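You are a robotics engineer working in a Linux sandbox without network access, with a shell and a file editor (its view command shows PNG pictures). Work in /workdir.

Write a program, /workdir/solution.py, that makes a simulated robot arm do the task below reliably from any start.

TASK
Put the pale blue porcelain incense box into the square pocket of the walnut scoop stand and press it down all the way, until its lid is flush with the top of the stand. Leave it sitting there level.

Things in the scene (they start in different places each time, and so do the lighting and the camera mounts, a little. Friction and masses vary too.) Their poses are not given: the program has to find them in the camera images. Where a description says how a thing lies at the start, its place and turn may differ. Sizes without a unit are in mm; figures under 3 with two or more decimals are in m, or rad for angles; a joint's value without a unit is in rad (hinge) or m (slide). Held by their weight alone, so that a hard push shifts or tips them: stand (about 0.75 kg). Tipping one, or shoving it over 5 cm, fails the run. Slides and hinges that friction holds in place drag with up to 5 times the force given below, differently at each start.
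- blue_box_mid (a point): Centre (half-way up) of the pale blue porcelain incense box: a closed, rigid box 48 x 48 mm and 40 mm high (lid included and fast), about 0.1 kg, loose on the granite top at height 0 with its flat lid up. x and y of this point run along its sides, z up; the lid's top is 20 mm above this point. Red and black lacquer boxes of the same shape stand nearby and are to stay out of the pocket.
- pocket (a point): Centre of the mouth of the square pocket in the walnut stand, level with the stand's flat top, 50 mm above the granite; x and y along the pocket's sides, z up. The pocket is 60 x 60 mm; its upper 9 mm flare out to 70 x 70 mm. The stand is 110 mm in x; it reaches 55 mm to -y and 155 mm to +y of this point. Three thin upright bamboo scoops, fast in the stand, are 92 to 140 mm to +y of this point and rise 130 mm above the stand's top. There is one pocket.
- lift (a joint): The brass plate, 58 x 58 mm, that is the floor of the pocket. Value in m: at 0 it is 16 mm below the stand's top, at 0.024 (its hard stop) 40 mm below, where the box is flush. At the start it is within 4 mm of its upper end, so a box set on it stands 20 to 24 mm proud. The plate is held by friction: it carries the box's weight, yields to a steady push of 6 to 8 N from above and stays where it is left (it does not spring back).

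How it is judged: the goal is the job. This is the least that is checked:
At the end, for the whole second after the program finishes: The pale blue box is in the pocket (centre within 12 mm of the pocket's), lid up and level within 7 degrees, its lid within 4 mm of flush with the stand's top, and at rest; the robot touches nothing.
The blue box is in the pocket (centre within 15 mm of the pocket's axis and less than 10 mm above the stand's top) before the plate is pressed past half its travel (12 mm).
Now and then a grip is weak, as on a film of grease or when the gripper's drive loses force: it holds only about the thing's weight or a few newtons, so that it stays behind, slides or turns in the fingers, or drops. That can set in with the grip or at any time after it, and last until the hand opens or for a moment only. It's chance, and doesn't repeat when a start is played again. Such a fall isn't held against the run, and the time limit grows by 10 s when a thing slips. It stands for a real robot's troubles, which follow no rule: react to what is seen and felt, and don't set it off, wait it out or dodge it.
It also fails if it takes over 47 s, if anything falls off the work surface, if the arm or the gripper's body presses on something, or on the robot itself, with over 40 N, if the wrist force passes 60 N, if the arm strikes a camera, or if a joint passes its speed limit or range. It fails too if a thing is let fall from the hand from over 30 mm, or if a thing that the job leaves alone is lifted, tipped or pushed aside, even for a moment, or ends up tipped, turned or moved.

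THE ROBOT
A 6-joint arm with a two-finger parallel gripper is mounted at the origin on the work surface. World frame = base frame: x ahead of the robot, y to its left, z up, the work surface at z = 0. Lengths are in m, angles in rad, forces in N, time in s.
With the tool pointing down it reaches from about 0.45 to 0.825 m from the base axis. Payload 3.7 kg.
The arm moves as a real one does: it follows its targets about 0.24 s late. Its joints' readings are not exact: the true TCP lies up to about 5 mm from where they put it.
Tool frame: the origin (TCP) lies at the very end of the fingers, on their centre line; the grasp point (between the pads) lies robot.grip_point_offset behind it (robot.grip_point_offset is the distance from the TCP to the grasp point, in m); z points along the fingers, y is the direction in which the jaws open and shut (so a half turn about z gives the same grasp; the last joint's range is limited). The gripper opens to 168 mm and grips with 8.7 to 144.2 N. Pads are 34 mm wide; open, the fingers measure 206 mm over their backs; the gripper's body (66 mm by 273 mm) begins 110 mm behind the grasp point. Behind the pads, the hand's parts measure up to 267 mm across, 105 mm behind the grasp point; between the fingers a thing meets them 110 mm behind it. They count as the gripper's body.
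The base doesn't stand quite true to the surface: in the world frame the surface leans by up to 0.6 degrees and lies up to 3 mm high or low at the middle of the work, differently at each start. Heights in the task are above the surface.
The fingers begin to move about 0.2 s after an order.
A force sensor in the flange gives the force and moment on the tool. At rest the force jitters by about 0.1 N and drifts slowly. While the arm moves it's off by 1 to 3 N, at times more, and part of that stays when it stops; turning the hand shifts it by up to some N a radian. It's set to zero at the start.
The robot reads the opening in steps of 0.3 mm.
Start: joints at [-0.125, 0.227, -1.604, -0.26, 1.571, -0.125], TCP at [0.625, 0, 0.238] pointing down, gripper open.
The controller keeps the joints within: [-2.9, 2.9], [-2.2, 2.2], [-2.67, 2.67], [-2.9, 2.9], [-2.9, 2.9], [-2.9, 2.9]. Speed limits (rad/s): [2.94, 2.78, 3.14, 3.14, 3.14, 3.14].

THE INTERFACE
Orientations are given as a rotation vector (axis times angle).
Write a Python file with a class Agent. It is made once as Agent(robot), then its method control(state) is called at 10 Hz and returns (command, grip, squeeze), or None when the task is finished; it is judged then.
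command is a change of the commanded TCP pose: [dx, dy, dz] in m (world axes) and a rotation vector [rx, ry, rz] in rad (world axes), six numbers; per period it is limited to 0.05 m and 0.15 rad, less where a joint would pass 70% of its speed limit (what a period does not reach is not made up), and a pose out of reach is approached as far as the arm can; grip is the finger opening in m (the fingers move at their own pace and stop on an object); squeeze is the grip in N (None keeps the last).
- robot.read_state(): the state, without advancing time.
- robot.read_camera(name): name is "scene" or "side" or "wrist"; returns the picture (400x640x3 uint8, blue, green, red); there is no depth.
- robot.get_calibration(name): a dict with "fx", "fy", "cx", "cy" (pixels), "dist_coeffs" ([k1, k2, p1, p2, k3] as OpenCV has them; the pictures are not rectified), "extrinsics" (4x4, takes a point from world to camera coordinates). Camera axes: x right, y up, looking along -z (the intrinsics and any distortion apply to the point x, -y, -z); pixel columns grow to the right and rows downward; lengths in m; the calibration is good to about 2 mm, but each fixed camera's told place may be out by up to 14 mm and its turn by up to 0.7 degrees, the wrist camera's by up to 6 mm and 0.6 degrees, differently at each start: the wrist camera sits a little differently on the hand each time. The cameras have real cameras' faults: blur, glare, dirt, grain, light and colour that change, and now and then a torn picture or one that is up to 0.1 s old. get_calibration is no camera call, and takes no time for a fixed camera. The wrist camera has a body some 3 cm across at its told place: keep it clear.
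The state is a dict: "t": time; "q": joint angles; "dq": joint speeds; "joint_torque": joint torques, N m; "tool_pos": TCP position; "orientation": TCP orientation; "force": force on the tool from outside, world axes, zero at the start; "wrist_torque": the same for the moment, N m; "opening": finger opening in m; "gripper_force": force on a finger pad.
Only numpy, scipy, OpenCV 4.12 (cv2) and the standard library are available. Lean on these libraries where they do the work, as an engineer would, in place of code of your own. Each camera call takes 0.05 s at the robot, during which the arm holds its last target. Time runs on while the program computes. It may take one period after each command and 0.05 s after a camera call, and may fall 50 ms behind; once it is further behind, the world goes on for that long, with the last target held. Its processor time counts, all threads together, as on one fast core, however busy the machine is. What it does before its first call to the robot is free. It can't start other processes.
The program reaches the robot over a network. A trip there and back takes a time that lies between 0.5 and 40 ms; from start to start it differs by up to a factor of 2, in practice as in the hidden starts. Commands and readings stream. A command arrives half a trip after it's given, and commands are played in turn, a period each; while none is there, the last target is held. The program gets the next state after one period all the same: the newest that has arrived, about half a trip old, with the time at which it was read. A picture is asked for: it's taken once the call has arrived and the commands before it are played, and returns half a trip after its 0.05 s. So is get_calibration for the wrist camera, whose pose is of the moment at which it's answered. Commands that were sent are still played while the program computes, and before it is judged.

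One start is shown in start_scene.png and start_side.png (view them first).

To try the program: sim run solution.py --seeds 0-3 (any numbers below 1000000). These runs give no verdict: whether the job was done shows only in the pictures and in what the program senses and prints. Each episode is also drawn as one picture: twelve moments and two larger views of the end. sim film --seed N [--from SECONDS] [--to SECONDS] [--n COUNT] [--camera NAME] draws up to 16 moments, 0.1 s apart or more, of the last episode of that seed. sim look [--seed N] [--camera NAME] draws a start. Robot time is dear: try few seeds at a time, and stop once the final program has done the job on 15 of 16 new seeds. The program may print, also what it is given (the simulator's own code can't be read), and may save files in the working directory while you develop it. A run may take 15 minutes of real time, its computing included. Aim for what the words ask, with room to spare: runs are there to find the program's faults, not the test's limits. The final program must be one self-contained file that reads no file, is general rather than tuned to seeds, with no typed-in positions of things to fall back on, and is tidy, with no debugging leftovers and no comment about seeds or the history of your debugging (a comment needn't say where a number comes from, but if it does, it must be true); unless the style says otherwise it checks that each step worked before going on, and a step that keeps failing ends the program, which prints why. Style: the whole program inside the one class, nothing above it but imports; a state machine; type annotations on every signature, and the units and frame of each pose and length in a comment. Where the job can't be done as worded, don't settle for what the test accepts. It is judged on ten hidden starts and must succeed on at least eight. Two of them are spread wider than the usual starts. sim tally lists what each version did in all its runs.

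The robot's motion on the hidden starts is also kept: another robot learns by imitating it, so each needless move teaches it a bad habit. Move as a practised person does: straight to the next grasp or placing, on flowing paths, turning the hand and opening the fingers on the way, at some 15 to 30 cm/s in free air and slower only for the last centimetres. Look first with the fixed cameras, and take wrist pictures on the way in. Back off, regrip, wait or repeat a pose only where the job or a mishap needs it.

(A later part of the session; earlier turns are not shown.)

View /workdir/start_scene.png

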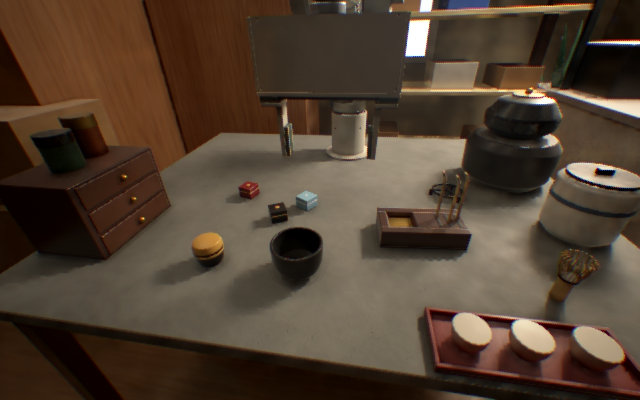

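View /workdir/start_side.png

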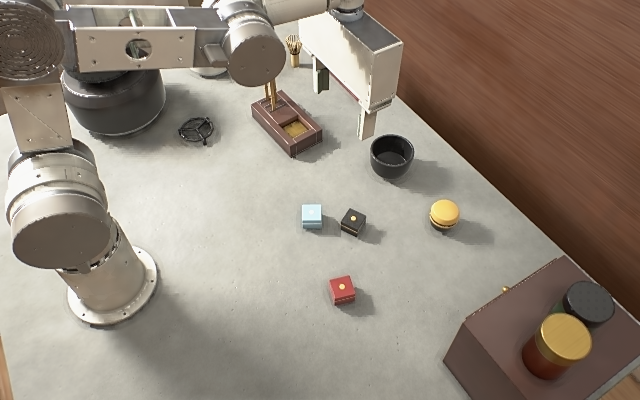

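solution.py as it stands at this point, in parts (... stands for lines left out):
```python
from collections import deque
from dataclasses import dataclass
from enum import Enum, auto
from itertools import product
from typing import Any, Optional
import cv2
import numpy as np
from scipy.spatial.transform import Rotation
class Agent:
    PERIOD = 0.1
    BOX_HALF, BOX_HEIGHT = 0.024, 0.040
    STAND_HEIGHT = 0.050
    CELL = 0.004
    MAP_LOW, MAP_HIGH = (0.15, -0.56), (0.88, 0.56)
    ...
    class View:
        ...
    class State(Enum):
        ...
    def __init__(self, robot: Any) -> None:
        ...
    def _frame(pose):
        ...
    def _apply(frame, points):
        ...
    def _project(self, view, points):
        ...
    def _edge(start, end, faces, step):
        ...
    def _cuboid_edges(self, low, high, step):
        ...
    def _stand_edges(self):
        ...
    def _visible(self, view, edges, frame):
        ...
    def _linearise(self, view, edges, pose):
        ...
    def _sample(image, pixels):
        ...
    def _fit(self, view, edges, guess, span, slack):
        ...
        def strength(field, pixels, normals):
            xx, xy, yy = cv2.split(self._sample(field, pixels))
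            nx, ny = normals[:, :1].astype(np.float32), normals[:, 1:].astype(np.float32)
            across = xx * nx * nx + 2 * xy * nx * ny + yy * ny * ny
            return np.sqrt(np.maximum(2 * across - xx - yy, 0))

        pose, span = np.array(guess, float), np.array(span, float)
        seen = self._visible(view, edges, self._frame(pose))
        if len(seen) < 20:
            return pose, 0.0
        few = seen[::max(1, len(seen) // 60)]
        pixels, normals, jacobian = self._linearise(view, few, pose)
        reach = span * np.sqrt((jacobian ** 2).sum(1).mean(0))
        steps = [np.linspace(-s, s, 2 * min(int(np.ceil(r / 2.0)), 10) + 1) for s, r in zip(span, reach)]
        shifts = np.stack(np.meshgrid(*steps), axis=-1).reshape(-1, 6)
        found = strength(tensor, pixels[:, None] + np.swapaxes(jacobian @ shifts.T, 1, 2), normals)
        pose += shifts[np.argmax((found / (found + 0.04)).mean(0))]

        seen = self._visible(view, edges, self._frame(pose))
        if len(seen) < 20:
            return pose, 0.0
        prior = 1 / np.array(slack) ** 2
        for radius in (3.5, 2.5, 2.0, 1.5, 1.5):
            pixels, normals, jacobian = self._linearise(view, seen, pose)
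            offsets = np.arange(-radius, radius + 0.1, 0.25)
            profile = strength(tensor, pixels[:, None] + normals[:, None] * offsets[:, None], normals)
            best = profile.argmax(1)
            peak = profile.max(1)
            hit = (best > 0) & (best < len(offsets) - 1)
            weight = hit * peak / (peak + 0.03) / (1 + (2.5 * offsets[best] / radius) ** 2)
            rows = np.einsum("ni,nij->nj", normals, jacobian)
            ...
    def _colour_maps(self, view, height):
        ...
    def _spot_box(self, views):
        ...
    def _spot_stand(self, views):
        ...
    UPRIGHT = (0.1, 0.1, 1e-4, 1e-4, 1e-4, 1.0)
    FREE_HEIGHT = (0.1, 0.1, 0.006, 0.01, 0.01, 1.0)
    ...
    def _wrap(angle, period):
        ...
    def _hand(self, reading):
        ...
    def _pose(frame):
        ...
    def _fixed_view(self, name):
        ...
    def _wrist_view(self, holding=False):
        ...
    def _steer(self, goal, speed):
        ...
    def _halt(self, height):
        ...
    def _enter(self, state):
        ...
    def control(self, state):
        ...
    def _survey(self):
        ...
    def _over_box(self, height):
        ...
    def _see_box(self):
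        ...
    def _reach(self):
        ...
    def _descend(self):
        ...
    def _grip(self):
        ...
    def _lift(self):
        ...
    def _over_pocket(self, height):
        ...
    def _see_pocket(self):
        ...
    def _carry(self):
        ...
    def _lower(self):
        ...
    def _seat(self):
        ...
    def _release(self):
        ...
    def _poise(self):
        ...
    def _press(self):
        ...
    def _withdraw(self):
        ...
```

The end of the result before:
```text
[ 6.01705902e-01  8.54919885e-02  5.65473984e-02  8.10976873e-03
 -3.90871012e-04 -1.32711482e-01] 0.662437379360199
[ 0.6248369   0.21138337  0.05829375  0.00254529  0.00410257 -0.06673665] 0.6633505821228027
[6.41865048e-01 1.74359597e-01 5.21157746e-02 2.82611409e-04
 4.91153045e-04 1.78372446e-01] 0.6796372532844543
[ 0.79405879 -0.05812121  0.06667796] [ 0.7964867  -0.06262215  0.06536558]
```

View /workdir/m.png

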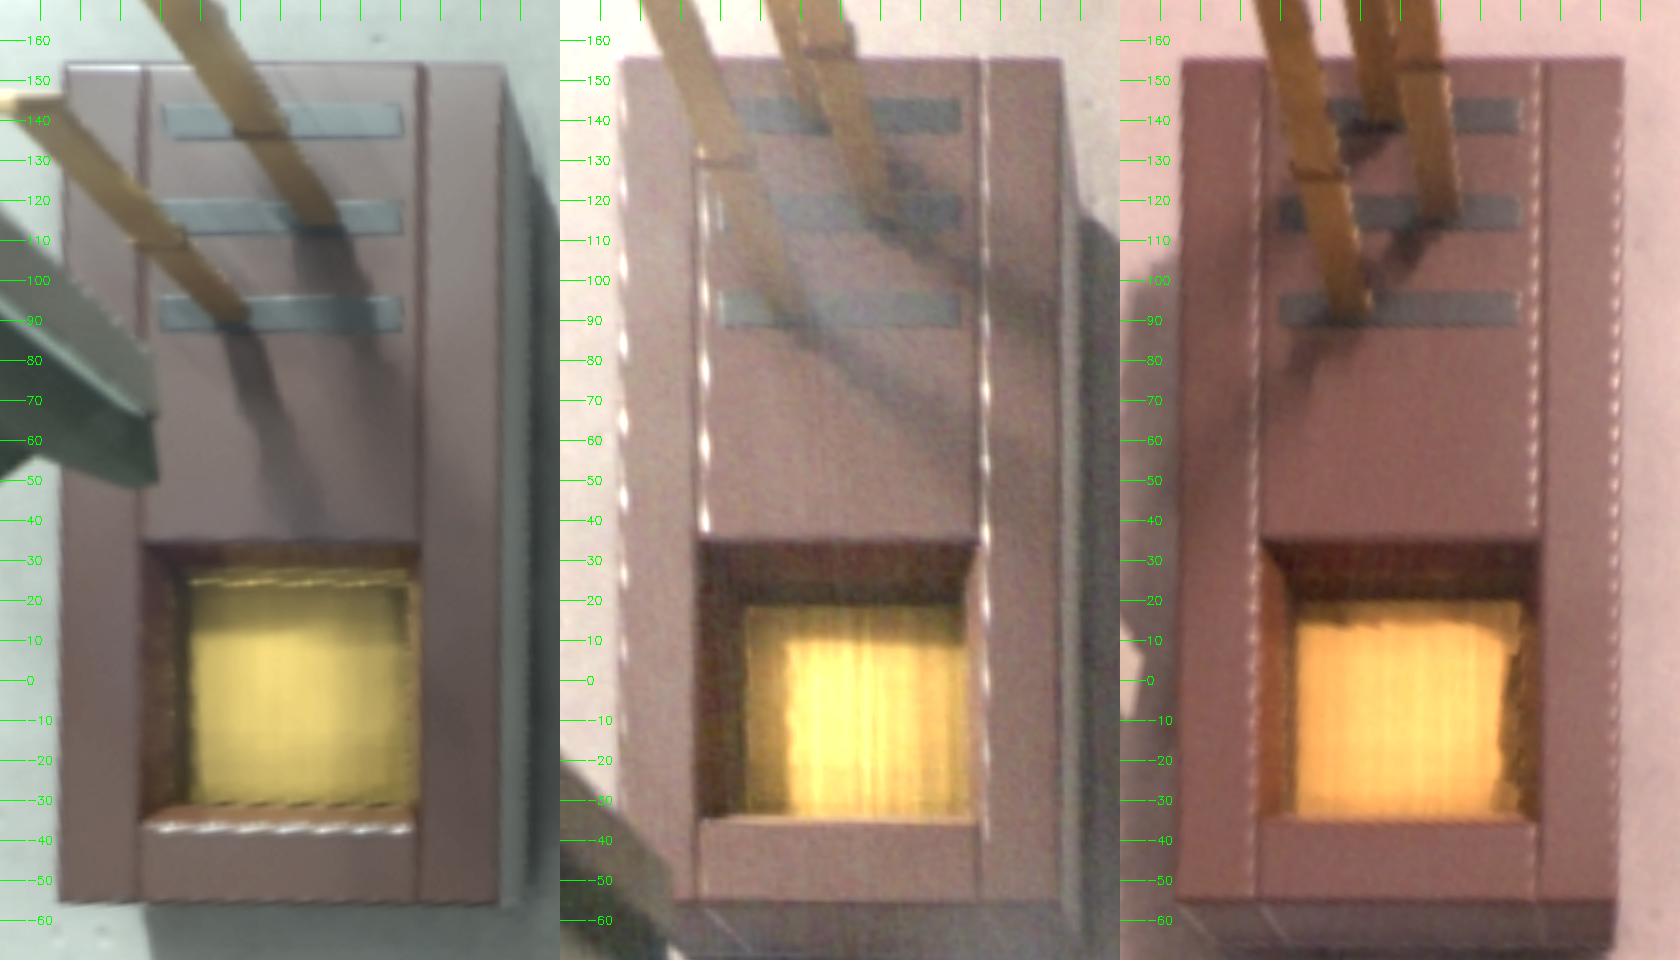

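```bash
cd /workdir; cat > solution.py <<'E'
from collections import deque
from dataclasses import dataclass, replace
from enum import Enum, auto
from itertools import product
from typing import Any, Optional, Sequence

import cv2
import numpy as np
from scipy.spatial.transform import Rotation


class Agent:
    """Sets the pale blue incense box in the stand's pocket and presses it down flush.

    Units: m, rad, N and s throughout; pixels where it says so.
    A pose is [x, y, z, roll, pitch, yaw] and a frame is its 4x4 matrix. A stance is [x, y, z, yaw]
    of the TCP in the world frame, with the fingers pointing down. The frames are:
      world  the robot's base frame;
      hand   origin at the TCP, x to the wrist camera's side, y along the jaws, z up the fingers;
      box    origin in the middle of the lid's top, x and y along the sides, z up;
      stand  origin in the middle of the pocket's mouth, y towards the scoops, z up.
    """

    class State(Enum):
        SURVEY = auto()    # find the stand and the box with the fixed cameras
        REACH = auto()     # fly to above the box, turning the hand and setting the jaws
        DESCEND = auto()   # come down around the box, guided by the wrist camera
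        GRIP = auto()
        LIFT = auto()
        CARRY = auto()
        ALIGN = auto()     # line the held box up with the pocket, guided by the wrist camera
        SEAT = auto()      # lower the box until it is felt to stand on the plate
        RELEASE = auto()
        POISE = auto()     # clear the lid, see that the box sits right, close the fingers
        PRESS = auto()     # push the lid down with the fingertips, to the plate's hard stop
        WITHDRAW = auto()
        BACK_OFF = auto()  # after a mishap: open, rise, and survey again
        DONE = auto()

    @dataclass
    class View:
        """A picture, ready for fitting."""
        image: np.ndarray                  # blue, green, red
        lens: dict[str, Any]               # intrinsics and distortion
        to_camera: np.ndarray              # frame: world to camera
        colour: np.ndarray                 # log of the smoothed picture
        tensor: np.ndarray                 # structure tensor (xx, xy, yy) of the colour
        clear: np.ndarray                  # 1 where the hand is not in the way, else 0
        hand: Optional[np.ndarray] = None  # frame: hand to world, for a wrist picture

    @dataclass
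    class Model:
        """What a thing looks like; m, in its own frame."""
        edges: np.ndarray   # rows of [point, direction, normal of one face, normal of the other]
        inside: np.ndarray  # points that have the thing's telling colour
        around: np.ndarray  # points that lack it
        tint: np.ndarray    # weights on log blue, green and red that measure this colour

    @dataclass
    class Fit:
        pose: np.ndarray  # in the frame that the view's to_camera starts from
        edges: float      # 0 to 1: how well the picture's edges bear it out
        tint: float       # -1 to 1: how well its colours do

        def score(self) -> float:
            return self.edges + 0.4 * self.tint

        def good(self) -> bool:
            return self.edges > 0.35 and self.tint > 0.1

    PERIOD = 0.1        # s
    PICTURE_AGE = 0.05  # s, of a picture when the camera call ends
    MAX_MISHAPS = 4

    # The things; m.
    BOX_HALF, BOX_HEIGHT = 0.024, 0.040
    STAND_TOP = 0.050                                     # above the granite
    STAND_MIDDLE, STAND_HALF = (0, 0.05), (0.055, 0.105)  # stand frame
    SCOOPS_Y = (0.092, 0.116, 0.140)                      # stand frame
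    PLATE_DEPTH = 0.018                                   # below the stand's top, give or take 0.002

    # The plan view of the table in which things are first sought; m, world frame.
    CELL, PLAN_LOW, PLAN_HIGH = 0.004, (0.15, -0.56), (0.88, 0.56)

    # How far a fit may stray from its guess, as standard deviations of a pose.
    UPRIGHT = (0.1, 0.1, 1e-4, 1e-4, 1e-4, 1.0)
    LEVEL = (0.1, 0.1, 0.01, 0.005, 0.005, 1.0)
    LOOSE = (0.1, 0.1, 0.02, 0.3, 0.3, 1.0)
    IN_JAWS = (0.02, 0.02, 0.02, 0.005, 0.2, 0.005)

    # The hand.
    JAWS_OPEN, JAWS_ON_BOX, JAWS_LET_GO, JAWS_SHUT = 0.072, 0.030, 0.062, 0.004  # m, as ordered
    SQUEEZE = 25.0          # N
    GRASP_DEPTH = 0.0135    # m, fingertips below the lid's top
    HOVER, GATE = 0.08, 0.02  # m, fingertips above the lid: where the descent starts; where it waits to be sure
    CARRY_CLEARANCE = 0.035  # m, box's foot above the stand's top
    FAST, TURN_RATE = 0.25, 1.4  # m/s, rad/s
    ARM_OFFSET = 0.078      # m, of the wrist from the vertical plane through the base axis
    LAST_JOINT_RANGE = 2.75  # rad, either way, kept short of the limit
    PRESS_LIMIT = 45.0      # N, more than the plate's friction can be

    def __init__(self, robot: Any) -> None:
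        self.robot = robot
        self.box_model, self.stand_model = self._box_model(), self._stand_model()
        axes = [np.arange(low, high, self.CELL) for low, high in zip(self.PLAN_LOW, self.PLAN_HIGH)]
        self.plan = np.stack(np.meshgrid(*axes, indexing="ij"), axis=-1)  # x, y of each cell; world

        self.now = robot.read_state()
        self.readings = deque([self.now], maxlen=8)
        self.wrist_lens = robot.get_calibration("wrist")
        self.mount = np.array(self.wrist_lens["extrinsics"]) @ self._hand(self.now)  # hand to camera

        self.here = self._stance(self.now)       # stance, as read
        self.lead = self.here.copy()             # stance that the states steer
        self.trail = deque([self.lead] * 3, 3)   # the last leads; their mean is commanded
        self.sent = self.here.copy()             # stance commanded so far
        self.jaws = self.now["opening"]          # m, ordered

        self.stand: Optional[np.ndarray] = None  # pose, world frame
        self.box = np.zeros(6)                   # pose while it stands free, world frame
        self.held = np.zeros(6)                  # pose of the box while held, hand frame
        self.rest = self.BOX_HEIGHT              # m, height at which the free box's lid ought to be
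        self.lid = 0.0                           # m, world z of the lid in the pocket
        self.pressed = 0.0                       # m, how far the plate has been pushed down
        self.mishaps = 0

        self.state = self.State.SURVEY
        self._enter(self.state)

    def control(self, state: dict[str, Any]) -> Optional[tuple[list[float], float, float]]:
        self.now, self.here = state, self._stance(state)
        self.readings.append(state)
        if self._elapsed() > 12.0:
            self._stop(f"{self.state.name} does not come to an end")
        elif self.state in (self.State.LIFT, self.State.CARRY, self.State.ALIGN, self.State.SEAT) \
                and not self._jaws_fit_box():
            self._mishap("the box slipped out of the fingers")
        if self.state is not self.State.DONE:
            getattr(self, f"_do_{self.state.name.lower()}")()
        if self.state is self.State.DONE:
            return None
        self.trail.append(self.lead)
        target = np.mean(self.trail, axis=0)
        step, self.sent = target - self.sent, target
        return [*step[:3], 0.0, 0.0, step[3]], self.jaws, self.SQUEEZE

    # ---------------------------------------------------------------- states

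    def _do_survey(self) -> None:
        views = [self._fixed_view(name) for name in ("scene", "side")]
        self.looks += 1
        if self.stand is None:
            self.stand = self._find_stand(views)
        if self.stand is not None and self._find_box(views):
            self.jaws = self.JAWS_OPEN
            self._enter(self.State.REACH)
            self._do_reach()
        elif self.looks >= 4:
            self._stop(f"the fixed cameras do not show the {'stand' if self.stand is None else 'blue box'}")

    def _do_reach(self) -> None:
        if self._steer(self._over_box(self.HOVER), self.FAST):
            self._enter(self.State.DESCEND)

    def _do_descend(self) -> None:
        if not self.sure and self._picture_due(self._over_box(0.0), 0.035):
            self._look_at_box()
            if self.state is not self.State.DESCEND:
                return
        if not self.sure:
            self._steer(self._over_box(self.GATE), 0.12)
            self.zero = self.now["force"]
            if self.looks >= 7:
                self._mishap("the wrist camera does not find the box")
            return
        goal = self._grasp()
        self._steer(goal, 0.12 if self.lead[2] > self.box[2] + self.GATE else 0.08)
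        if self._push() > 12.0:
            self._mishap("the fingers came down on something")
        elif np.linalg.norm(self.here[:3] - goal[:3]) < 0.009:
            self.jaws = self.JAWS_ON_BOX
            self._enter(self.State.GRIP)

    def _do_grip(self) -> None:
        self._steer(self._grasp(), 0.08)
        if self._jaws_fit_box() and self.now["gripper_force"] > 0.5 * self.SQUEEZE:
            self.held = self._pose(np.linalg.inv(self._hand(self.now)) @ self._frame(self.box))
            self.held[[1, 3, 5]] = 0.0  # the jaws centre the box and square it up
            self._enter(self.State.LIFT)
            self._do_lift()
        elif self._elapsed() > 1.3:
            self._mishap("the fingers have no firm hold on the box")

    def _do_lift(self) -> None:
        height = max(self._over_pocket(self.CARRY_CLEARANCE)[2], self.box[2] + 0.015)  # m, world z
        if self._steer([*self.lead[:2], height, self.lead[3]], 0.2):
            self._enter(self.State.CARRY)

    def _do_carry(self) -> None:
        goal = self._over_pocket(self.CARRY_CLEARANCE)
        if self._steer(goal, self.FAST):
            self._enter(self.State.ALIGN)

    def _do_align(self) -> None:
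        if self._picture_due(self._over_pocket(0.0), 0.075):
            self._look_at_pocket()
        self._steer(self._over_pocket(0.012), 0.08)
        if self.sure:
            self._enter(self.State.SEAT)
        elif self.looks >= 7:
            self._mishap("the wrist camera does not show the held box over the pocket")

    def _do_seat(self) -> None:
        rim = self._over_pocket(0.0)[2]  # m, world z of the TCP when the box's foot is level with the rim
        depth = rim - self.here[2]
        if depth < -0.008:
            self.zero = self.now["force"]
        if depth < 0.008 and self._push() > 12.0:
            self._halt(self.here[2] + 0.005)
            if self._may_retry("the box came down on the pocket's rim"):
                self._enter(self.State.CARRY)
        elif depth >= 0.008 and self._push() > 4.0:
            self._halt(max(self.sent[2], self.here[2] - 0.002))
            self.lid = self.here[2] + self.held[2]
            self.jaws = self.JAWS_LET_GO
            self._enter(self.State.RELEASE)
        elif depth > 0.032:
            self._mishap("the box did not meet the plate")
        else:
            above = self.lead[2] - rim
            self._steer(self._over_pocket(-0.036), 0.08 if above > 0.008 else 0.05 if above > -0.011 else 0.018)

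    def _do_release(self) -> None:
        if self.now["opening"] > 2 * self.BOX_HALF + 0.002:
            self._enter(self.State.POISE)
            self._do_poise()

    def _do_poise(self) -> None:
        self._steer(self._over_lid(0.013), 0.12)
        if not self.sure and self.here[2] > self.lid + 0.003:
            self.sure = self._box_sits_in_pocket()
            if self.sure:
                self.jaws = self.JAWS_SHUT
            elif self.looks >= 3:
                self._mishap("the box does not sit in the pocket")
        elif self.sure and self.now["opening"] < 0.035:
            self._enter(self.State.PRESS)

    def _do_press(self) -> None:
        push, height = self._push(), self.here[2]
        if not self.strokes and push < 3.0:
            self._steer(self._over_lid(-0.05), 0.04 if self.lead[2] > self.lid + 0.006 else 0.018)
            if height < self.lid - 0.02:
                self._mishap("the fingertips did not meet the lid")
            return
        self.strokes.append((height, push))
        heights, pushes = np.array(self.strokes).T
        travel = heights[0] - height
        sliding = pushes[heights > height + 0.001]  # N, felt while the plate still gave way
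        at_stop = travel > 0.013 and push > np.median(sliding) + 10.0 and heights[-3:].max() - height < 0.0006
        if at_stop or push > self.PRESS_LIMIT:
            self.pressed = travel
            self._halt(height)
            self.lid = height
            self._enter(self.State.WITHDRAW)
            self._do_withdraw()
        else:
            # The arm follows late: the more it pushes already, the slower it must meet the stop.
            self._steer(self._over_lid(-0.05), np.clip((self.PRESS_LIMIT + 2.0 - push) / 3500.0, 0.002, 0.011))

    def _do_withdraw(self) -> None:
        self._steer(self._over_lid(0.05), 0.15)
        if self.here[2] > self.lid + 0.04:
            print(f"Done: the box is in the pocket, pressed {1000 * self.pressed:.0f} mm down to the stop.")
            self._enter(self.State.DONE)

    def _do_back_off(self) -> None:
        if self.now["opening"] > self.JAWS_LET_GO - 0.008 or self.here[2] > self.STAND_TOP + self.BOX_HEIGHT:
            height = self.BOX_HEIGHT + self.HOVER  # m, world z
            self._steer([*self.lead[:2], height, self.lead[3]], 0.2)
            if self.here[2] > height - 0.015 and self._elapsed() > 0.6:
                self._enter(self.State.SURVEY)

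    # ---------------------------------------------------------------- bookkeeping and motion

    def _enter(self, state: State) -> None:
        self.state, self.since = state, self.now["t"]
        self.zero = self.now["force"]                # N, world axes: what the sensor reads without contact
        self.looks, self.sure = 0, False             # pictures taken in this state; whether they suffice
        self.last_seen: Optional[np.ndarray] = None  # pose in the previous picture, world frame
        self.strokes: list[tuple[float, float]] = []  # (world z of the TCP, push) since touching the lid

    def _elapsed(self) -> float:
        return self.now["t"] - self.since

    def _stop(self, reason: str) -> None:
        print(f"Giving up: {reason}.")
        self._enter(self.State.DONE)

    def _may_retry(self, reason: str) -> bool:
        self.mishaps += 1
        if self.mishaps > self.MAX_MISHAPS:
            self._stop(f"{reason}, after {self.MAX_MISHAPS} earlier mishaps")
            return False
        print(f"{self.now['t']:.1f} s: {reason}; trying again.")
        return True

    def _mishap(self, reason: str) -> None:
        if self._may_retry(reason):
            self.lead = self.sent.copy()
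            self._halt(max(self.sent[2], self.here[2]))
            self.jaws = self.JAWS_OPEN
            self._enter(self.State.BACK_OFF)

    def _push(self) -> float:
        """The upward force of a contact on the tool; N."""
        return float(self.now["force"][2] - self.zero[2])

    def _jaws_fit_box(self) -> bool:
        return abs(self.now["opening"] - 2 * self.BOX_HALF) < 0.004

    def _steer(self, goal: Sequence[float], speed: float) -> bool:
        """Moves the lead straight towards a stance for one period at speed (m/s); True on arrival."""
        way = np.array(goal) - self.lead
        periods = max(np.linalg.norm(way[:3]) / speed, abs(way[3]) / self.TURN_RATE) / self.PERIOD
        self.lead = self.lead + way / max(periods, 1.0)
        return periods <= 1.0

    def _halt(self, height: float) -> None:
        """Ends a vertical move at once, at this world z."""
        self.lead = np.array([*self.lead[:2], height, self.lead[3]])
        self.trail.extend([self.lead] * self.trail.maxlen)

    def _picture_due(self, goal: np.ndarray, first_at: float) -> bool:
        """One picture on the way in, first_at (m) from the goal stance; the others once above it."""
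        distance, turn = np.linalg.norm(self.here[:2] - goal[:2]), abs(self.here[3] - goal[3])
        turn = abs(self._wrap(turn, 2 * np.pi))
        return distance < first_at and turn < 0.5 if self.looks == 0 else distance < 0.01 and turn < 0.15

    def _over_box(self, height: float) -> np.ndarray:
        """The stance with the fingertips this high (m) above the lid of the free box."""
        return np.array([*self.box[:2], self.box[2] + height, self.box[5]])

    def _grasp(self) -> np.ndarray:
        """The stance for gripping; the lid's height as seen is drawn towards what it ought to be."""
        goal = self._over_box(np.clip(0.35 * (self.rest - self.box[2]), -0.003, 0.003) - self.GRASP_DEPTH)
        if self.rest > self.STAND_TOP:
            goal[2] = max(goal[2], self.stand[2] + 0.005)
        return goal

    def _over_pocket(self, height: float) -> np.ndarray:
        """The stance that puts the held box's foot on the pocket's axis, this high (m) above the rim."""
        yaw = self._placing_yaw() - self.held[5]
        foot = self._apply(self._frame((0, 0, 0, 0, 0, yaw)) @ self._frame(self.held),
                           np.array([0, 0, -self.BOX_HEIGHT]))  # from the TCP, world axes
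        return np.array([*(self.stand[:3] - foot + (0, 0, height)), yaw])

    def _over_lid(self, height: float) -> np.ndarray:
        """The stance with the fingertips this high (m) above the lid of the box in the pocket."""
        return np.array([*self.lead[:2], self.lid + height, self.lead[3]])

    def _in_range(self, place: np.ndarray, yaw: float) -> bool:
        """Whether the last joint allows this yaw of the hand above a place (world x, y)."""
        base = np.arctan2(place[1], place[0]) - np.arcsin(self.ARM_OFFSET / np.hypot(*place[:2]))
        return abs(base - yaw) < self.LAST_JOINT_RANGE

    def _placing_yaw(self) -> float:
        """Jaws across the stand, so the gripper's body clears the scoops; if it can, camera leading."""
        yaw = self._wrap(self.stand[5] + np.pi / 2, 2 * np.pi)
        return yaw if self._in_range(self.stand, yaw) else yaw - np.copysign(np.pi, yaw)

    def _choose_yaw(self, solids: list[np.ndarray]) -> float:
        """The way to grip the box with most room for the fingers and least turning.

        solids: for each fixed camera, how much each cell of the plan view looks like an obstacle.
        """
        solid = np.mean(solids, axis=0) + 2 * np.min(solids, axis=0)
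        scoops = self._apply(self._frame(self.stand), np.array([(0, y, 0) for y in self.SCOOPS_Y]))[:, :2]
        placing, costs = self._placing_yaw(), {}
        for yaw in self._wrap(self.box[5], np.pi / 2) + np.arange(-2, 3) * np.pi / 2:
            if not self._in_range(self.box, yaw):
                continue
            turn = self._turn(yaw)
            local = np.abs((self.plan - self.box[:2]) @ turn)  # hand frame, mirrored into one quadrant
            gap = np.linalg.norm(np.maximum(np.abs(local - (0, 0.045)) - (0.017, 0.009), 0), axis=-1)
            near = np.exp(-gap / 0.007) * (local.max(-1) > self.BOX_HALF + 0.008)
            crowding = (near * solid).sum() / near.sum() * (self.rest < self.STAND_TOP)
            hits_scoops = np.all(np.abs((scoops - self.box[:2]) @ turn) < (0.065, 0.17), axis=1).any()
            turning = abs(yaw - self.lead[3]) + 1.3 * abs(placing - yaw)
            costs[yaw] = 25 * crowding + 50 * hits_scoops + turning
        return min(costs, key=costs.get)

    # ---------------------------------------------------------------- looking with the wrist camera

    def _confirm(self, fit: Fit, tolerance: float) -> None:
        """Becomes sure when two pictures in a row agree on a place to within tolerance (m)."""
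        self.sure = fit.good() and self.last_seen is not None \
            and np.linalg.norm((fit.pose - self.last_seen)[:3] * (1, 1, 0.7)) < tolerance
        self.last_seen = fit.pose if fit.good() else None

    def _look_at_box(self) -> None:
        view = self._wrist_view()
        fallen = self.mishaps > 0
        heights, yaws, span = [self.box[2]], [0.0], (0.012, 0.012, 0, 0, 0, 0.1)
        if self.last_seen is None:
            span = (0.026, 0.026, 0, 0, 0, 0.26)
            if fallen or self.looks > 0:
                heights, yaws = self._resting_heights(self.box), [0.0, -0.52, 0.52]
        fit = max((self._fit(view, self.box_model, [*self.box[:2], z, 0, 0, self.box[5] + yaw], span,
                             self.LOOSE if fallen else self.LEVEL) for z, yaw in product(heights, yaws)),
                  key=self.Fit.score)
        self._confirm(fit, 0.005)
        if not fit.good():
            return
        self.box = fit.pose.copy()
        self.rest = min(self._resting_heights(self.box), key=self._distance_from_lid)
        if self.sure and fallen:
            if not self._lid_is_up(view):
                self._stop("the box has fallen over, and this program cannot turn it lid up")
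            elif self.rest > self.STAND_TOP and self._see_stand(view, 0.02).good() and self._seated():
                self.lead = np.array([*self.box[:2], self.lead[2], self.lead[3]])
                self.lid = self.box[2]
                self._enter(self.State.POISE)

    def _distance_from_lid(self, height: float) -> float:
        return abs(height - self.box[2])

    def _look_at_pocket(self) -> None:
        view = self._wrist_view()
        in_hand = replace(view, to_camera=self.mount)
        held = max((self._fit(in_hand, self.box_model, self.held + (0, 0, 0, 0, pitch, 0),
                              (0.008, 0.008, 0, 0, 0, 0), self.IN_JAWS) for pitch in (0.0,)), key=self.Fit.score)
        if not held.good():
            self._confirm(held, 0.0)
            return
        self.held = held.pose
        hidden = self._apply(self._frame(self.held), self.box_model.edges[:, :3])
        clear = self._blank(view.clear.copy(), hidden, 0.003)
        self._confirm(self._see_stand(replace(view, clear=clear), 0.026 if self.last_seen is None else 0.014), 0.005)

    def _see_stand(self, view: View, span: float) -> Fit:
        """Updates the stand's pose, seeking it within span (m) of where it is thought to be."""
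        guess = [*self.stand[:3], 0, 0, self.stand[5]]
        fit = self._fit(view, self.stand_model, guess, (span, span, 0, 0, 0, 2.5 * span), self.LEVEL)
        if fit.good():
            self.stand = fit.pose.copy()
        return fit

    def _box_sits_in_pocket(self) -> bool:
        view = self._wrist_view()
        guess = [*self.stand[:2], self.lid, 0, 0, self._placing_yaw()]
        fit = self._fit(view, self.box_model, guess, (0.014, 0.014, 0, 0, 0, 0.15), self.LOOSE)
        self.box = fit.pose
        return fit.good() and self._seated()

    def _seated(self) -> bool:
        """Whether the box, as last seen, stands level on the plate."""
        box = self._pose(np.linalg.inv(self._frame(self.stand)) @ self._frame(self.box))  # stand frame
        return np.abs(box[:2]).max() < 0.011 and box[2] < 0.032 and np.abs(box[3:5]).max() < 0.2

    def _lid_is_up(self, view: View) -> bool:
        """The lid has a white dot amid plain blue; the sides have a white line, the bottom nothing."""
        angles = np.linspace(0, 2 * np.pi, 36, endpoint=False)
        circle = np.stack([np.cos(angles), np.sin(angles), 0 * angles], axis=-1)
        points = self._apply(self._frame(self.box), np.stack([0.003 * circle, 0.014 * circle]))
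        dot, ring = self._sample(view.colour, self._project(view, points)) @ self.box_model.tint
        return np.percentile(ring, 8) - np.median(dot) > 0.35 * (np.median(ring) - np.median(dot)) > 0.02

    def _resting_heights(self, place: np.ndarray) -> list[float]:
        """World z that the lid may have near a place (world x, y): on the granite, the plate or the stand."""
        heights = [self.BOX_HEIGHT]
        if self.mishaps and self._beyond_stand((place[:2] - self.stand[:2]) @ self._turn(self.stand[5])) < 0.02:
            heights += [self.STAND_TOP + self.BOX_HEIGHT - self.PLATE_DEPTH, self.STAND_TOP + self.BOX_HEIGHT]
        return heights

    def _wrist_view(self) -> View:
        image = self.robot.read_camera("wrist")
        self.looks += 1
        self.readings.append(self.robot.read_state())
        times = [reading["t"] for reading in self.readings]
        poses = np.unwrap([self._pose(self._hand(reading)) for reading in self.readings], axis=0)
        hand = self._frame([np.interp(times[-1] - self.PICTURE_AGE, times, column) for column in poses.T])
        view = self._view(image, self.wrist_lens, self.mount @ np.linalg.inv(hand))
        view.hand = hand
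        half = self.readings[-1]["opening"] / 2
        self._blank(view.clear, np.array(list(product((-0.1, 0.027), (-0.2, 0.2), (0.115,)))), 0.0)  # body
        for side in (-1, 1):
            finger = product((-0.018, 0.018), (side * (half + 0.002), side * (half + 0.02)), (-0.002, 0.115))
            self._blank(view.clear, np.array(list(finger)), 0.0)
        return view

    def _blank(self, clear: np.ndarray, points: np.ndarray, margin: float) -> np.ndarray:
        """Zeroes the part of a wrist picture's mask that points (hand frame) span, plus a margin (m)."""
        local, lens = self._apply(self.mount, points), self.wrist_lens
        pixels = local[:, :2] / local[:, 2:] * (-lens["fx"], lens["fy"]) + (lens["cx"], lens["cy"])
        hull = cv2.convexHull(np.round(pixels).astype(np.int32))
        cv2.fillConvexPoly(clear, hull, 0)
        return cv2.polylines(clear, [hull], True, 0, 1 + int(2 * margin * lens["fx"] / -local[:, 2].mean()))

    # ---------------------------------------------------------------- looking with the fixed cameras

    def _fixed_view(self, name: str) -> View:
        lens = self.robot.get_calibration(name)
        return self._view(self.robot.read_camera(name), lens, np.array(lens["extrinsics"]))

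    def _plan_layers(self, view: View, height: float) -> dict[str, np.ndarray]:
        """Plan views at a height (world z) of how much the picture looks like each material; 0 to 1."""
        points = np.dstack([self.plan, np.full(self.plan.shape[:2], height)])
        plan = self._sample(cv2.GaussianBlur(view.image, (0, 0), 0.8), self._project(view, points))
        granite = cv2.resize(cv2.medianBlur(np.ascontiguousarray(plan[::4, ::4]), 31), plan.shape[1::-1])
        b, g, r = cv2.split(np.log((plan + np.float32(8)) / (granite + np.float32(8))))
        light, ramp = (b + g + r) / 3, self._ramp
        return {"blue": ramp(np.minimum(b - r, 1.6 * (g - r)), 0, 0.4) * ramp(light, -0.7, -0.3),
                "wood": ramp(r - g, 0, 0.2) * ramp(-light, 0, 0.3),
                "brass": ramp(np.minimum(g, r) - b, 0.1, 0.4),
                "solid": np.maximum(ramp(-light, 0.5, 0.9), ramp(r - np.minimum(g, b), 0.15, 0.35))}

    def _find_stand(self, views: list[View]) -> Optional[np.ndarray]:
        """The stand's pose (world frame): a walnut block with a brass square, then refined by its edges."""
        cell = 2 * self.CELL  # m
        layers = [{name: cv2.resize(layer, None, fx=0.5, fy=0.5, interpolation=cv2.INTER_AREA)
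                   for name, layer in self._plan_layers(view, self.STAND_TOP).items()} for view in views]
        patch = np.stack(np.meshgrid(*[np.arange(-26, 27) * cell] * 2, indexing="ij"), axis=-1)
        guesses, scores = [], []
        for yaw in np.radians(np.arange(-180, 180, 15)):
            turn, total = self._turn(yaw), 0.0
            pocket = self._ramp(np.abs(patch @ turn).max(-1), 0.036, 0.028)
            for view, layer in zip(views, layers):
                eye = np.linalg.inv(view.to_camera)[:3, 3]  # world
                foot = (eye[:2] - self.plan.mean((0, 1))) * self.STAND_TOP / eye[2]  # where its base appears
                gap = np.minimum(self._beyond_stand(patch @ turn), self._beyond_stand((patch - foot) @ turn))
                body = self._ramp(gap, 0.004, -0.004) - pocket
                ring = self._ramp(gap, 0.004, 0.012) - self._ramp(gap, 0.036, 0.044)
                body, ring = body / body.sum(), ring / ring.sum()
                total = total + cv2.filter2D(layer["wood"] + 0.5 * layer["solid"], -1, body - ring) \
                    + cv2.filter2D(layer["brass"], -1, pocket / pocket.sum() - body)
            row, column = np.unravel_index(total.argmax(), total.shape)
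            guesses.append([*(self.plan[2 * row, 2 * column] + self.CELL / 2), self.STAND_TOP, 0, 0, yaw])
            scores.append(total.max())
        guesses, scores = np.array(guesses), np.array(scores)
        best = scores.argmax()
        opposite = np.argmax(np.where(np.cos(guesses[:, 5] - guesses[best, 5]) < 0, scores, -np.inf))
        fits = {index: [self._fit(view, self.stand_model, guesses[index], (0.026, 0.026, 0, 0, 0, 0.2), self.UPRIGHT)
                        for view in views] for index in (best, opposite)}
        merit = {index: scores[index] + 2 * sum(fit.score() for fit in fits[index]) for index in fits}
        poses = [fit.pose for fit in fits[max(merit, key=merit.get)] if fit.good()]
        return np.mean(poses, axis=0) if poses and scores[best] > 0.7 else None

    def _find_box(self, views: list[View]) -> bool:
        """Sets the box's pose, with the yaw at which to grip it, from the bluest box-sized patch."""
        beyond = self._beyond_stand((self.plan - self.stand[:2]) @ self._turn(self.stand[5]))
        levels = [(self.BOX_HEIGHT, beyond > 0)]  # world z of the lid, and where in the plan view it may be so
        if self.mishaps:
            levels.append((self.STAND_TOP + self.BOX_HEIGHT - self.PLATE_DEPTH / 2, beyond <= 0.01))
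        best = 0.0
        for lid, allowed in levels:
            total = np.zeros(allowed.shape)
            for view in views:
                blue = self._plan_layers(view, lid - 0.015)["blue"]
                cast = cv2.morphologyEx(cv2.blur(blue, (7, 7)), cv2.MORPH_OPEN, np.ones((19, 19)))
                patches = cv2.blur(blue, (11, 11)) - cv2.dilate(cast, np.ones((5, 5)))
                total += cv2.dilate(patches, np.ones((7, 7))) + 0.3 * patches  # the cameras disagree a little
            total *= allowed
            if total.max() > best:
                best, place, self.rest = total.max(), self.plan.reshape(-1, 2)[total.argmax()], lid
        if best < 0.25:
            return False
        fits = [max((self._fit(view, self.box_model, [*place, self.rest, 0, 0, yaw], (0.02, 0.02, 0, 0, 0, 0.26),
                               self.UPRIGHT) for yaw in (0.0, 0.52, -0.52)), key=self.Fit.score) for view in views]
        weights = np.array([max(fit.score(), 0.01) ** 4 for fit in fits])
        self.box = np.average([fit.pose for fit in fits], axis=0, weights=weights)
        self.box[5] = np.angle(weights @ np.exp(4j * np.array([fit.pose[5] for fit in fits]))) / 4
        # Each camera's map of the neighbours is shifted so that they all agree on where the box is.
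        solids = [np.roll(self._plan_layers(view, self.BOX_HEIGHT - 0.005)["solid"],
                          np.round((self.box[:2] - fit.pose[:2]) * fit.good() / self.CELL).astype(int), (0, 1))
                  for view, fit in zip(views, fits)]
        self.box[5] = self._choose_yaw(solids)
        return True

    # ---------------------------------------------------------------- fitting a model to a picture

    def _view(self, image: np.ndarray, lens: dict[str, Any], to_camera: np.ndarray) -> View:
        mean = np.full((1, 3), 1 / 3)
        colour = cv2.log(cv2.GaussianBlur(image.astype(np.float32), (0, 0), 0.9) + np.float32(15))
        vivid = cv2.transform(colour, 2 * np.eye(3) - mean)  # changes of hue count twice, shadows once
        gx, gy = (cv2.Sobel(vivid, -1, dx, 1 - dx, scale=1 / 8) for dx in (1, 0))
        tensor = cv2.merge([cv2.transform(part, mean) for part in (gx * gx, gx * gy, gy * gy)])
        clear = np.pad(np.ones(np.subtract(image.shape[:2], 8), np.float32), 4)
        return self.View(image, lens, to_camera, colour, tensor, clear)

    def _fit(self, view: View, model: Model, guess: Sequence[float], span: Sequence[float],
             slack: Sequence[float]) -> Fit:
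        """Tries a grid of poses within span of the guess, then draws the best onto the picture's edges."""
        guess = np.array(guess, float)
        edges = self._facing(view, model.edges, guess)
        edges = edges[::max(1, len(edges) // 90)]
        pixels, normals, slopes = self._linearise(view, edges, guess)
        reach = np.array(span) * np.sqrt((slopes ** 2).sum(1).mean(0))  # pixels
        counts = 2 * np.minimum(np.ceil(reach / 2.0), 10).astype(int) + 1
        shifts = np.stack(np.meshgrid(*map(np.linspace, np.negative(span), span, counts)), -1).reshape(-1, 6)
        trial = pixels[:, None] + np.swapaxes(slopes @ shifts.T, 1, 2)
        strength, clear = self._edge_strength(view, trial, normals), self._sample(view.clear, trial)
        support = (clear * strength / (strength + 0.04)).sum(0) / (clear.sum(0) + 0.15 * len(edges))
        pose = guess + shifts[np.argmax(support + 0.25 * self._tint(view, model, guess, shifts))]

        edges = self._facing(view, model.edges, pose)
        edges = edges[self._sample(view.clear, self._linearise(view, edges, pose)[0][None])[0] > 0.99]
        if len(edges) < 20:
            return self.Fit(pose, 0.0, 0.0)
        prior = 1 / np.array(slack) ** 2
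        for radius in (3.5, 2.5, 2.0, 1.5, 1.5):  # pixels
            pixels, normals, slopes = self._linearise(view, edges, pose)
            offsets = np.arange(-radius, radius + 0.1, 0.25)
            profiles = self._edge_strength(view, pixels[:, None] + normals[:, None] * offsets[:, None], normals)
            miss, peak = offsets[profiles.argmax(1)], profiles.max(1)
            found = np.abs(miss) < radius
            weights = found * peak / (peak + 0.03) / (1 + (2.5 * miss / radius) ** 2)
            rows = np.einsum("ni,nij->nj", normals, slopes)
            pose += np.linalg.solve(rows.T @ (rows * weights[:, None]) + np.diag(prior),
                                    rows.T @ (weights * miss) - prior * (pose - guess))
        return self.Fit(pose, float(np.mean(found * peak / (peak + 0.015))),
                        float(self._tint(view, model, pose, np.zeros((1, 6)))[0]))

    def _tint(self, view: View, model: Model, pose: np.ndarray, shifts: np.ndarray) -> np.ndarray:
        """For each shift of the pose, how much more of its colour the model has inside than around; -1 to 1."""
        layer, means = cv2.transform(view.colour, model.tint[None]), []
        for points in (model.inside, model.around):
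            pixels, slopes = self._slopes(view, points, pose)
            trial = pixels[:, None] + np.swapaxes(slopes @ shifts.T, 1, 2)
            clear = self._sample(view.clear, trial)
            means.append(((clear * self._sample(layer, trial)).sum(0) / (clear.sum(0) + 1e-6), clear.sum(0)))
        (inside, inside_count), (around, around_count) = means
        contrast = (inside - around) * (np.minimum(inside_count, around_count) >= 2)
        return contrast / (np.abs(contrast) + 0.25)

    def _edge_strength(self, view: View, pixels: np.ndarray, normals: np.ndarray) -> np.ndarray:
        """How sharply the colour changes across the normals, and not along them; a row for each normal."""
        xx, xy, yy = cv2.split(self._sample(view.tensor, pixels))
        nx, ny = np.float32(normals.T)[..., None]
        return np.sqrt(np.maximum((xx - yy) * (nx * nx - ny * ny) + xy * (4 * nx * ny), 0))

    def _facing(self, view: View, edges: np.ndarray, pose: np.ndarray) -> np.ndarray:
        """The edge points that border on a face turned towards the camera."""
        sight = np.linalg.inv(view.to_camera @ self._frame(pose))[:3, 3] - edges[:, :3]
        sight /= np.linalg.norm(sight, axis=1, keepdims=True)
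        return edges[np.maximum((sight * edges[:, 6:9]).sum(1), (sight * edges[:, 9:]).sum(1)) > 0.05]

    def _slopes(self, view: View, points: np.ndarray, pose: np.ndarray) -> tuple[np.ndarray, np.ndarray]:
        """The pixels of a model's points at a pose, and their derivatives by that pose."""
        step = 1e-4
        poses = pose + step * np.eye(7, 6, -1)
        turns = Rotation.from_euler("xyz", poses[:, 3:]).as_matrix()
        pixels = self._project(view, points @ np.swapaxes(turns, 1, 2) + poses[:, None, :3])
        return pixels[0], np.moveaxis(pixels[1:] - pixels[0], 0, -1) / step

    def _linearise(self, view: View, edges: np.ndarray, pose: np.ndarray) -> tuple[np.ndarray, ...]:
        """Pixels, unit normals in the picture, and derivatives by the pose, of edge points."""
        pixels, slopes = self._slopes(view, edges[:, :3], pose)
        along = self._project(view, self._apply(self._frame(pose), edges[:, :3] + 1e-3 * edges[:, 3:6])) - pixels
        return pixels, along[:, ::-1] * (1, -1) / np.linalg.norm(along, axis=1, keepdims=True), slopes

    def _project(self, view: View, points: np.ndarray) -> np.ndarray:
        """Pixels (column, row) of points; the lenses distort radially only."""
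        local, lens = self._apply(view.to_camera, points), view.lens
        flat = local[..., :2] / local[..., 2:] * (-1, 1)
        k1, k2, _, _, k3 = lens["dist_coeffs"]
        gain = np.polyval([k3, k2, k1, 1.0], (flat ** 2).sum(-1, keepdims=True))
        return flat * gain * (lens["fx"], lens["fy"]) + (lens["cx"], lens["cy"])

    @staticmethod
    def _sample(image: np.ndarray, pixels: np.ndarray) -> np.ndarray:
        return cv2.remap(image, np.ascontiguousarray(pixels, np.float32), None, cv2.INTER_LINEAR,
                         borderMode=cv2.BORDER_REPLICATE)

    # ---------------------------------------------------------------- models

    def _box_model(self) -> Model:
        """m, box frame."""
        half = self.BOX_HALF
        edges = self._cuboid((-half, -half, -self.BOX_HEIGHT), (half, half, 0.0), 0.003)
        return self.Model(edges, np.vstack([self._square(0.019, 0.0), self._square(0.011, 0.0)]),
                          self._square(0.038, -0.012), np.array([1.0, 0.0, -1.0]))

    def _stand_model(self) -> Model:
        """m, stand frame."""
        up = np.array([0.0, 0.0, 1.0])
        low, high = np.subtract(self.STAND_MIDDLE, self.STAND_HALF), np.add(self.STAND_MIDDLE, self.STAND_HALF)
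        edges = [self._cuboid((*low, -self.STAND_TOP), (*high, 0.0), 0.007)]
        for out in np.array([(1, 0, 0), (0, 1, 0), (-1, 0, 0), (0, -1, 0)]):  # mouth, throat and plate
            for half, depth, face in ((0.035, 0.0, up), (0.030, 0.009, up), (0.0295, self.PLATE_DEPTH, -out)):
                middle, along = half * out - depth * up, half * np.cross(up, out)
                edges.append(self._line(middle - along, middle + along, [face], 0.006))
        for side in (-1, 1):  # the seams in the top, and the strips in which the scoops stand
            edges.append(self._line((side * 0.035, 0.035, 0), (side * 0.035, high[1], 0), [up], 0.012))
            for y in np.add(self.SCOOPS_Y, side * 0.0045):
                edges.append(self._line((-0.03, y, 0), (0.03, y, 0), [up], 0.008))
        return self.Model(np.vstack(edges), np.vstack([self._square(0.024, -0.012), self._square(0.012, -0.012)]),
                          self._square(0.043, 0.0), np.array([-1.0, 1.0, 0.0]))

    def _cuboid(self, low: Sequence[float], high: Sequence[float], spacing: float) -> np.ndarray:
        """Edge points, about spacing apart, of the block between two corners."""
        corners, axes, lines = np.array([low, high]), np.eye(3), []
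        for along, side_a, side_b in product(range(3), (0, 1), (0, 1)):
            a, b = (along + 1) % 3, (along + 2) % 3
            ends = corners.copy()
            ends[:, a], ends[:, b] = corners[side_a, a], corners[side_b, b]
            lines.append(self._line(*ends, [(2 * side_a - 1) * axes[a], (2 * side_b - 1) * axes[b]], spacing))
        return np.vstack(lines)

    @staticmethod
    def _line(start: Sequence[float], end: Sequence[float], faces: list[np.ndarray], spacing: float) -> np.ndarray:
        """Edge points, about spacing apart, between two ends; faces holds the normals of the faces it borders."""
        way = np.subtract(end, start)
        length = np.linalg.norm(way)
        points = np.array(start) + np.linspace(0.1, 0.9, max(3, int(length / spacing)))[:, None] * way
        return np.hstack([points, np.tile([*way / length, *faces[0], *faces[-1]], (len(points), 1))])

    @staticmethod
    def _square(half: float, z: float) -> np.ndarray:
        """Sixteen points round a level square."""
        steps = (-1.0, -0.5, 0.0, 0.5, 1.0)
        return np.array([(half * x, half * y, z) for x, y in product(steps, steps) if max(abs(x), abs(y)) == 1])

    # ---------------------------------------------------------------- geometry

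    def _beyond_stand(self, places: np.ndarray) -> np.ndarray:
        """How far (m) places (x, y, stand frame) lie outside the stand's outline; negative within."""
        return (np.abs(places - self.STAND_MIDDLE) - self.STAND_HALF).max(-1)

    def _stance(self, reading: dict[str, Any]) -> np.ndarray:
        return self._pose(self._hand(reading))[[0, 1, 2, 5]]

    @staticmethod
    def _hand(reading: dict[str, Any]) -> np.ndarray:
        """The hand frame in the world: the tool frame, turned over so that its z points up."""
        frame = np.eye(4)
        frame[:3, :3] = Rotation.from_rotvec(reading["orientation"]).as_matrix() * (1, -1, -1)
        frame[:3, 3] = reading["tool_pos"]
        return frame

    @staticmethod
    def _frame(pose: Sequence[float]) -> np.ndarray:
        frame = np.eye(4)
        frame[:3, :3] = Rotation.from_euler("xyz", pose[3:]).as_matrix()
        frame[:3, 3] = pose[:3]
        return frame

    @staticmethod
    def _pose(frame: np.ndarray) -> np.ndarray:
        return np.concatenate([frame[:3, 3], Rotation.from_matrix(frame[:3, :3]).as_euler("xyz")])

    @staticmethod
    def _apply(frame: np.ndarray, points: np.ndarray) -> np.ndarray:
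        return points @ frame[:3, :3].T + frame[:3, 3]

    @staticmethod
    def _turn(yaw: float) -> np.ndarray:
        """The 2x2 rotation by yaw; x, y in world axes times this are in the turned axes."""
        return Rotation.from_euler("z", yaw).as_matrix()[:2, :2]

    @staticmethod
    def _wrap(angle: float, period: float) -> float:
        return (angle + period / 2) % period - period / 2

    @staticmethod
    def _ramp(value: np.ndarray, zero_at: float, one_at: float) -> np.ndarray:
        return np.clip((value - zero_at) / (one_at - zero_at), 0, 1)
E
cat > wrap.py <<'E'

import pickle, os, time
np.set_printoptions(precision=4, suppress=True, linewidth=250)
_Base = Agent
class _Rob:
    def __init__(s, r, log): s.r, s.log = r, log; s.grip_point_offset = r.grip_point_offset
    def read_state(s):
        st = s.r.read_state(); s.log['states'].append(st); return st
    def get_calibration(s, n):
        c = s.r.get_calibration(n); s.log['cal'][n] = c; return c
    def read_camera(s, n):
        im = s.r.read_camera(n); s.log['pics'].append((n, im, len(s.log['states']))); return im
class Agent(_Base):
    def __init__(s, robot):
        s.log = dict(states=[], cal={}, pics=[], ctl=[], fits=[])
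        super().__init__(_Rob(robot, s.log))
    def _fit(s, view, model, *a):
        r = super()._fit(view, model, *a)
        if view.hand is not None:
            k = 'stand' if model is s.stand_model else 'held' if view.to_camera is s.mount else 'box'
            s.log['fits'].append((len(s.log['pics']) - 1, view.to_camera, view.hand, np.packbits(view.clear > .5), k, [np.array(x) for x in a], r.pose.copy(), r.edges, r.tint, s.state.name))
            if not s.mishaps or r.score() > .85: print('     ', k, r.pose, '%.2f %.2f' % (r.edges, r.tint))
        return r
    def _enter(s, st):
        if st.name in ('REACH', 'LIFT', 'SEAT', 'RELEASE', 'PRESS', 'WITHDRAW'): print('%.2f' % s.now['t'], st.name, s.here, *((s.box, s.stand) if st.name == 'REACH' else ()), *(('push %.1f' % s._push(),) if st.name in('RELEASE','WITHDRAW') else ()))
        super()._enter(st)
    def inject(s, st, out): return out
    def control(s, st):
        s.log['states'].append(st); t = time.process_time()
        out = s.inject(st, super().control(st))
        s.log['ctl'].append((st, s.state.name, s.sent.copy(), s.jaws, time.process_time() - t))
        if out is None or (st['t'] > 44 and not hasattr(s, 'saved')):
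            s.saved = 1
            name = 'L/%d.pk' % (time.time() * 1000 % 1e8); pickle.dump(s.log, open(name, 'wb')); print('LOG', name)
        return out
E
cat > t1.py <<'E'
import pickle,numpy as np,cv2,time,glob,sys
from solution import Agent
cv2.setNumThreads(1)
np.set_printoptions(precision=3,suppress=True,linewidth=200)
class R:
    def __init__(s,d): s.d=d
    def read_state(s): return s.d['st']
    def get_calibration(s,n): return s.d[n][1]
    def read_camera(s,n): return s.d[n][0]
def stills():
    for n in range(16): yield pickle.load(open(f'd/p{n}.pk','rb'))
if __name__=='__main__':
  rows=[]
  for n,d in enumerate(stills()):
    a=Agent(R(d)); t=time.time(); a.control(d['st']); print(n,a.state.name,a.box,a.stand,round(time.time()-t,2))
    v=a._fixed_view('side')
    X,Y=np.meshgrid(np.arange(.15,-.15,-.001),np.arange(.15,-.15,-.001),indexing='ij')
    im=a._sample(v.image,a._project(v,np.dstack([X+a.box[0],Y+a.box[1],X*0+.04])))
    for sd in(-1,1):
        P=np.array([(-.017,.036),(.017,.036),(.017,.052),(-.017,.052)])*(1,sd)@a._turn(a.box[5]).T
        cv2.polylines(im,[(150-P[:,::-1]*1000).astype('i4')],True,(0,255,0))
    rows.append(im)
  cv2.imwrite('m.png',np.vstack([np.hstack(rows[i:i+4]) for i in range(0,16,4)]))
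E
OMP_NUM_THREADS=1 python3 t1.py
```

View /workdir/m.png

```text
0 REACH [ 0.605 -0.18   0.04  -0.     0.     0.834] [ 0.486  0.097  0.05  -0.     0.    -0.235] 0.3
1 REACH [ 0.54  -0.049  0.04  -0.    -0.     1.576] [ 0.617  0.176  0.05  -0.    -0.     0.212] 0.3
2 REACH [ 0.691 -0.111  0.04   0.     0.    -0.001] [ 0.515  0.183  0.05   0.    -0.    -0.211] 0.29
3 REACH [ 0.52 -0.23  0.04 -0.   -0.    0.89] [ 0.569  0.1    0.05  -0.     0.     0.016] 0.3
4 REACH [ 0.498 -0.006  0.04   0.     0.     0.96 ] [ 0.547  0.11   0.05  -0.     0.    -0.206] 0.29
5 REACH [ 0.551 -0.072  0.04  -0.     0.     1.004] [ 0.513  0.248  0.05   0.     0.    -0.107] 0.29
6 REACH [ 0.572 -0.087  0.04  -0.     0.     1.872] [ 0.629  0.218  0.05  -0.     0.    -0.054] 0.3
7 REACH [ 0.416 -0.182  0.04   0.     0.     1.399] [ 0.59   0.093  0.05   0.     0.    -0.135] 0.28
8 REACH [ 0.629 -0.058  0.04   0.    -0.     0.834] [ 0.491  0.178  0.05  -0.     0.     0.142] 0.3
9 REACH [ 0.536 -0.13   0.04  -0.     0.     1.445] [ 0.621  0.089  0.05  -0.     0.     0.143] 0.28
10 REACH [ 0.555 -0.201  0.04  -0.     0.    -0.027] [ 0.557  0.155  0.05   0.     0.    -0.174] 0.29
11 REACH [ 0.34  -0.36   0.04   0.    -0.     1.401] [ 0.485  0.241  0.05   0.    -0.    -0.244] 0.29
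12 REACH [ 0.408 -0.148  0.04   0.     0.     1.063] [ 0.605  0.245  0.05  -0.    -0.    -0.164] 0.29
13 REACH [0.42  0.025 0.04  0.    0.    0.967] [ 0.472  0.204  0.05  -0.    -0.    -0.125] 0.27
14 REACH [ 0.526 -0.228  0.04   0.    -0.     1.126] [ 0.635  0.171  0.05  -0.    -0.     0.202] 0.31
15 REACH [ 0.579 -0.037  0.04   0.    -0.     0.604] [ 0.58   0.135  0.05  -0.    -0.    -0.233] 0.29
```

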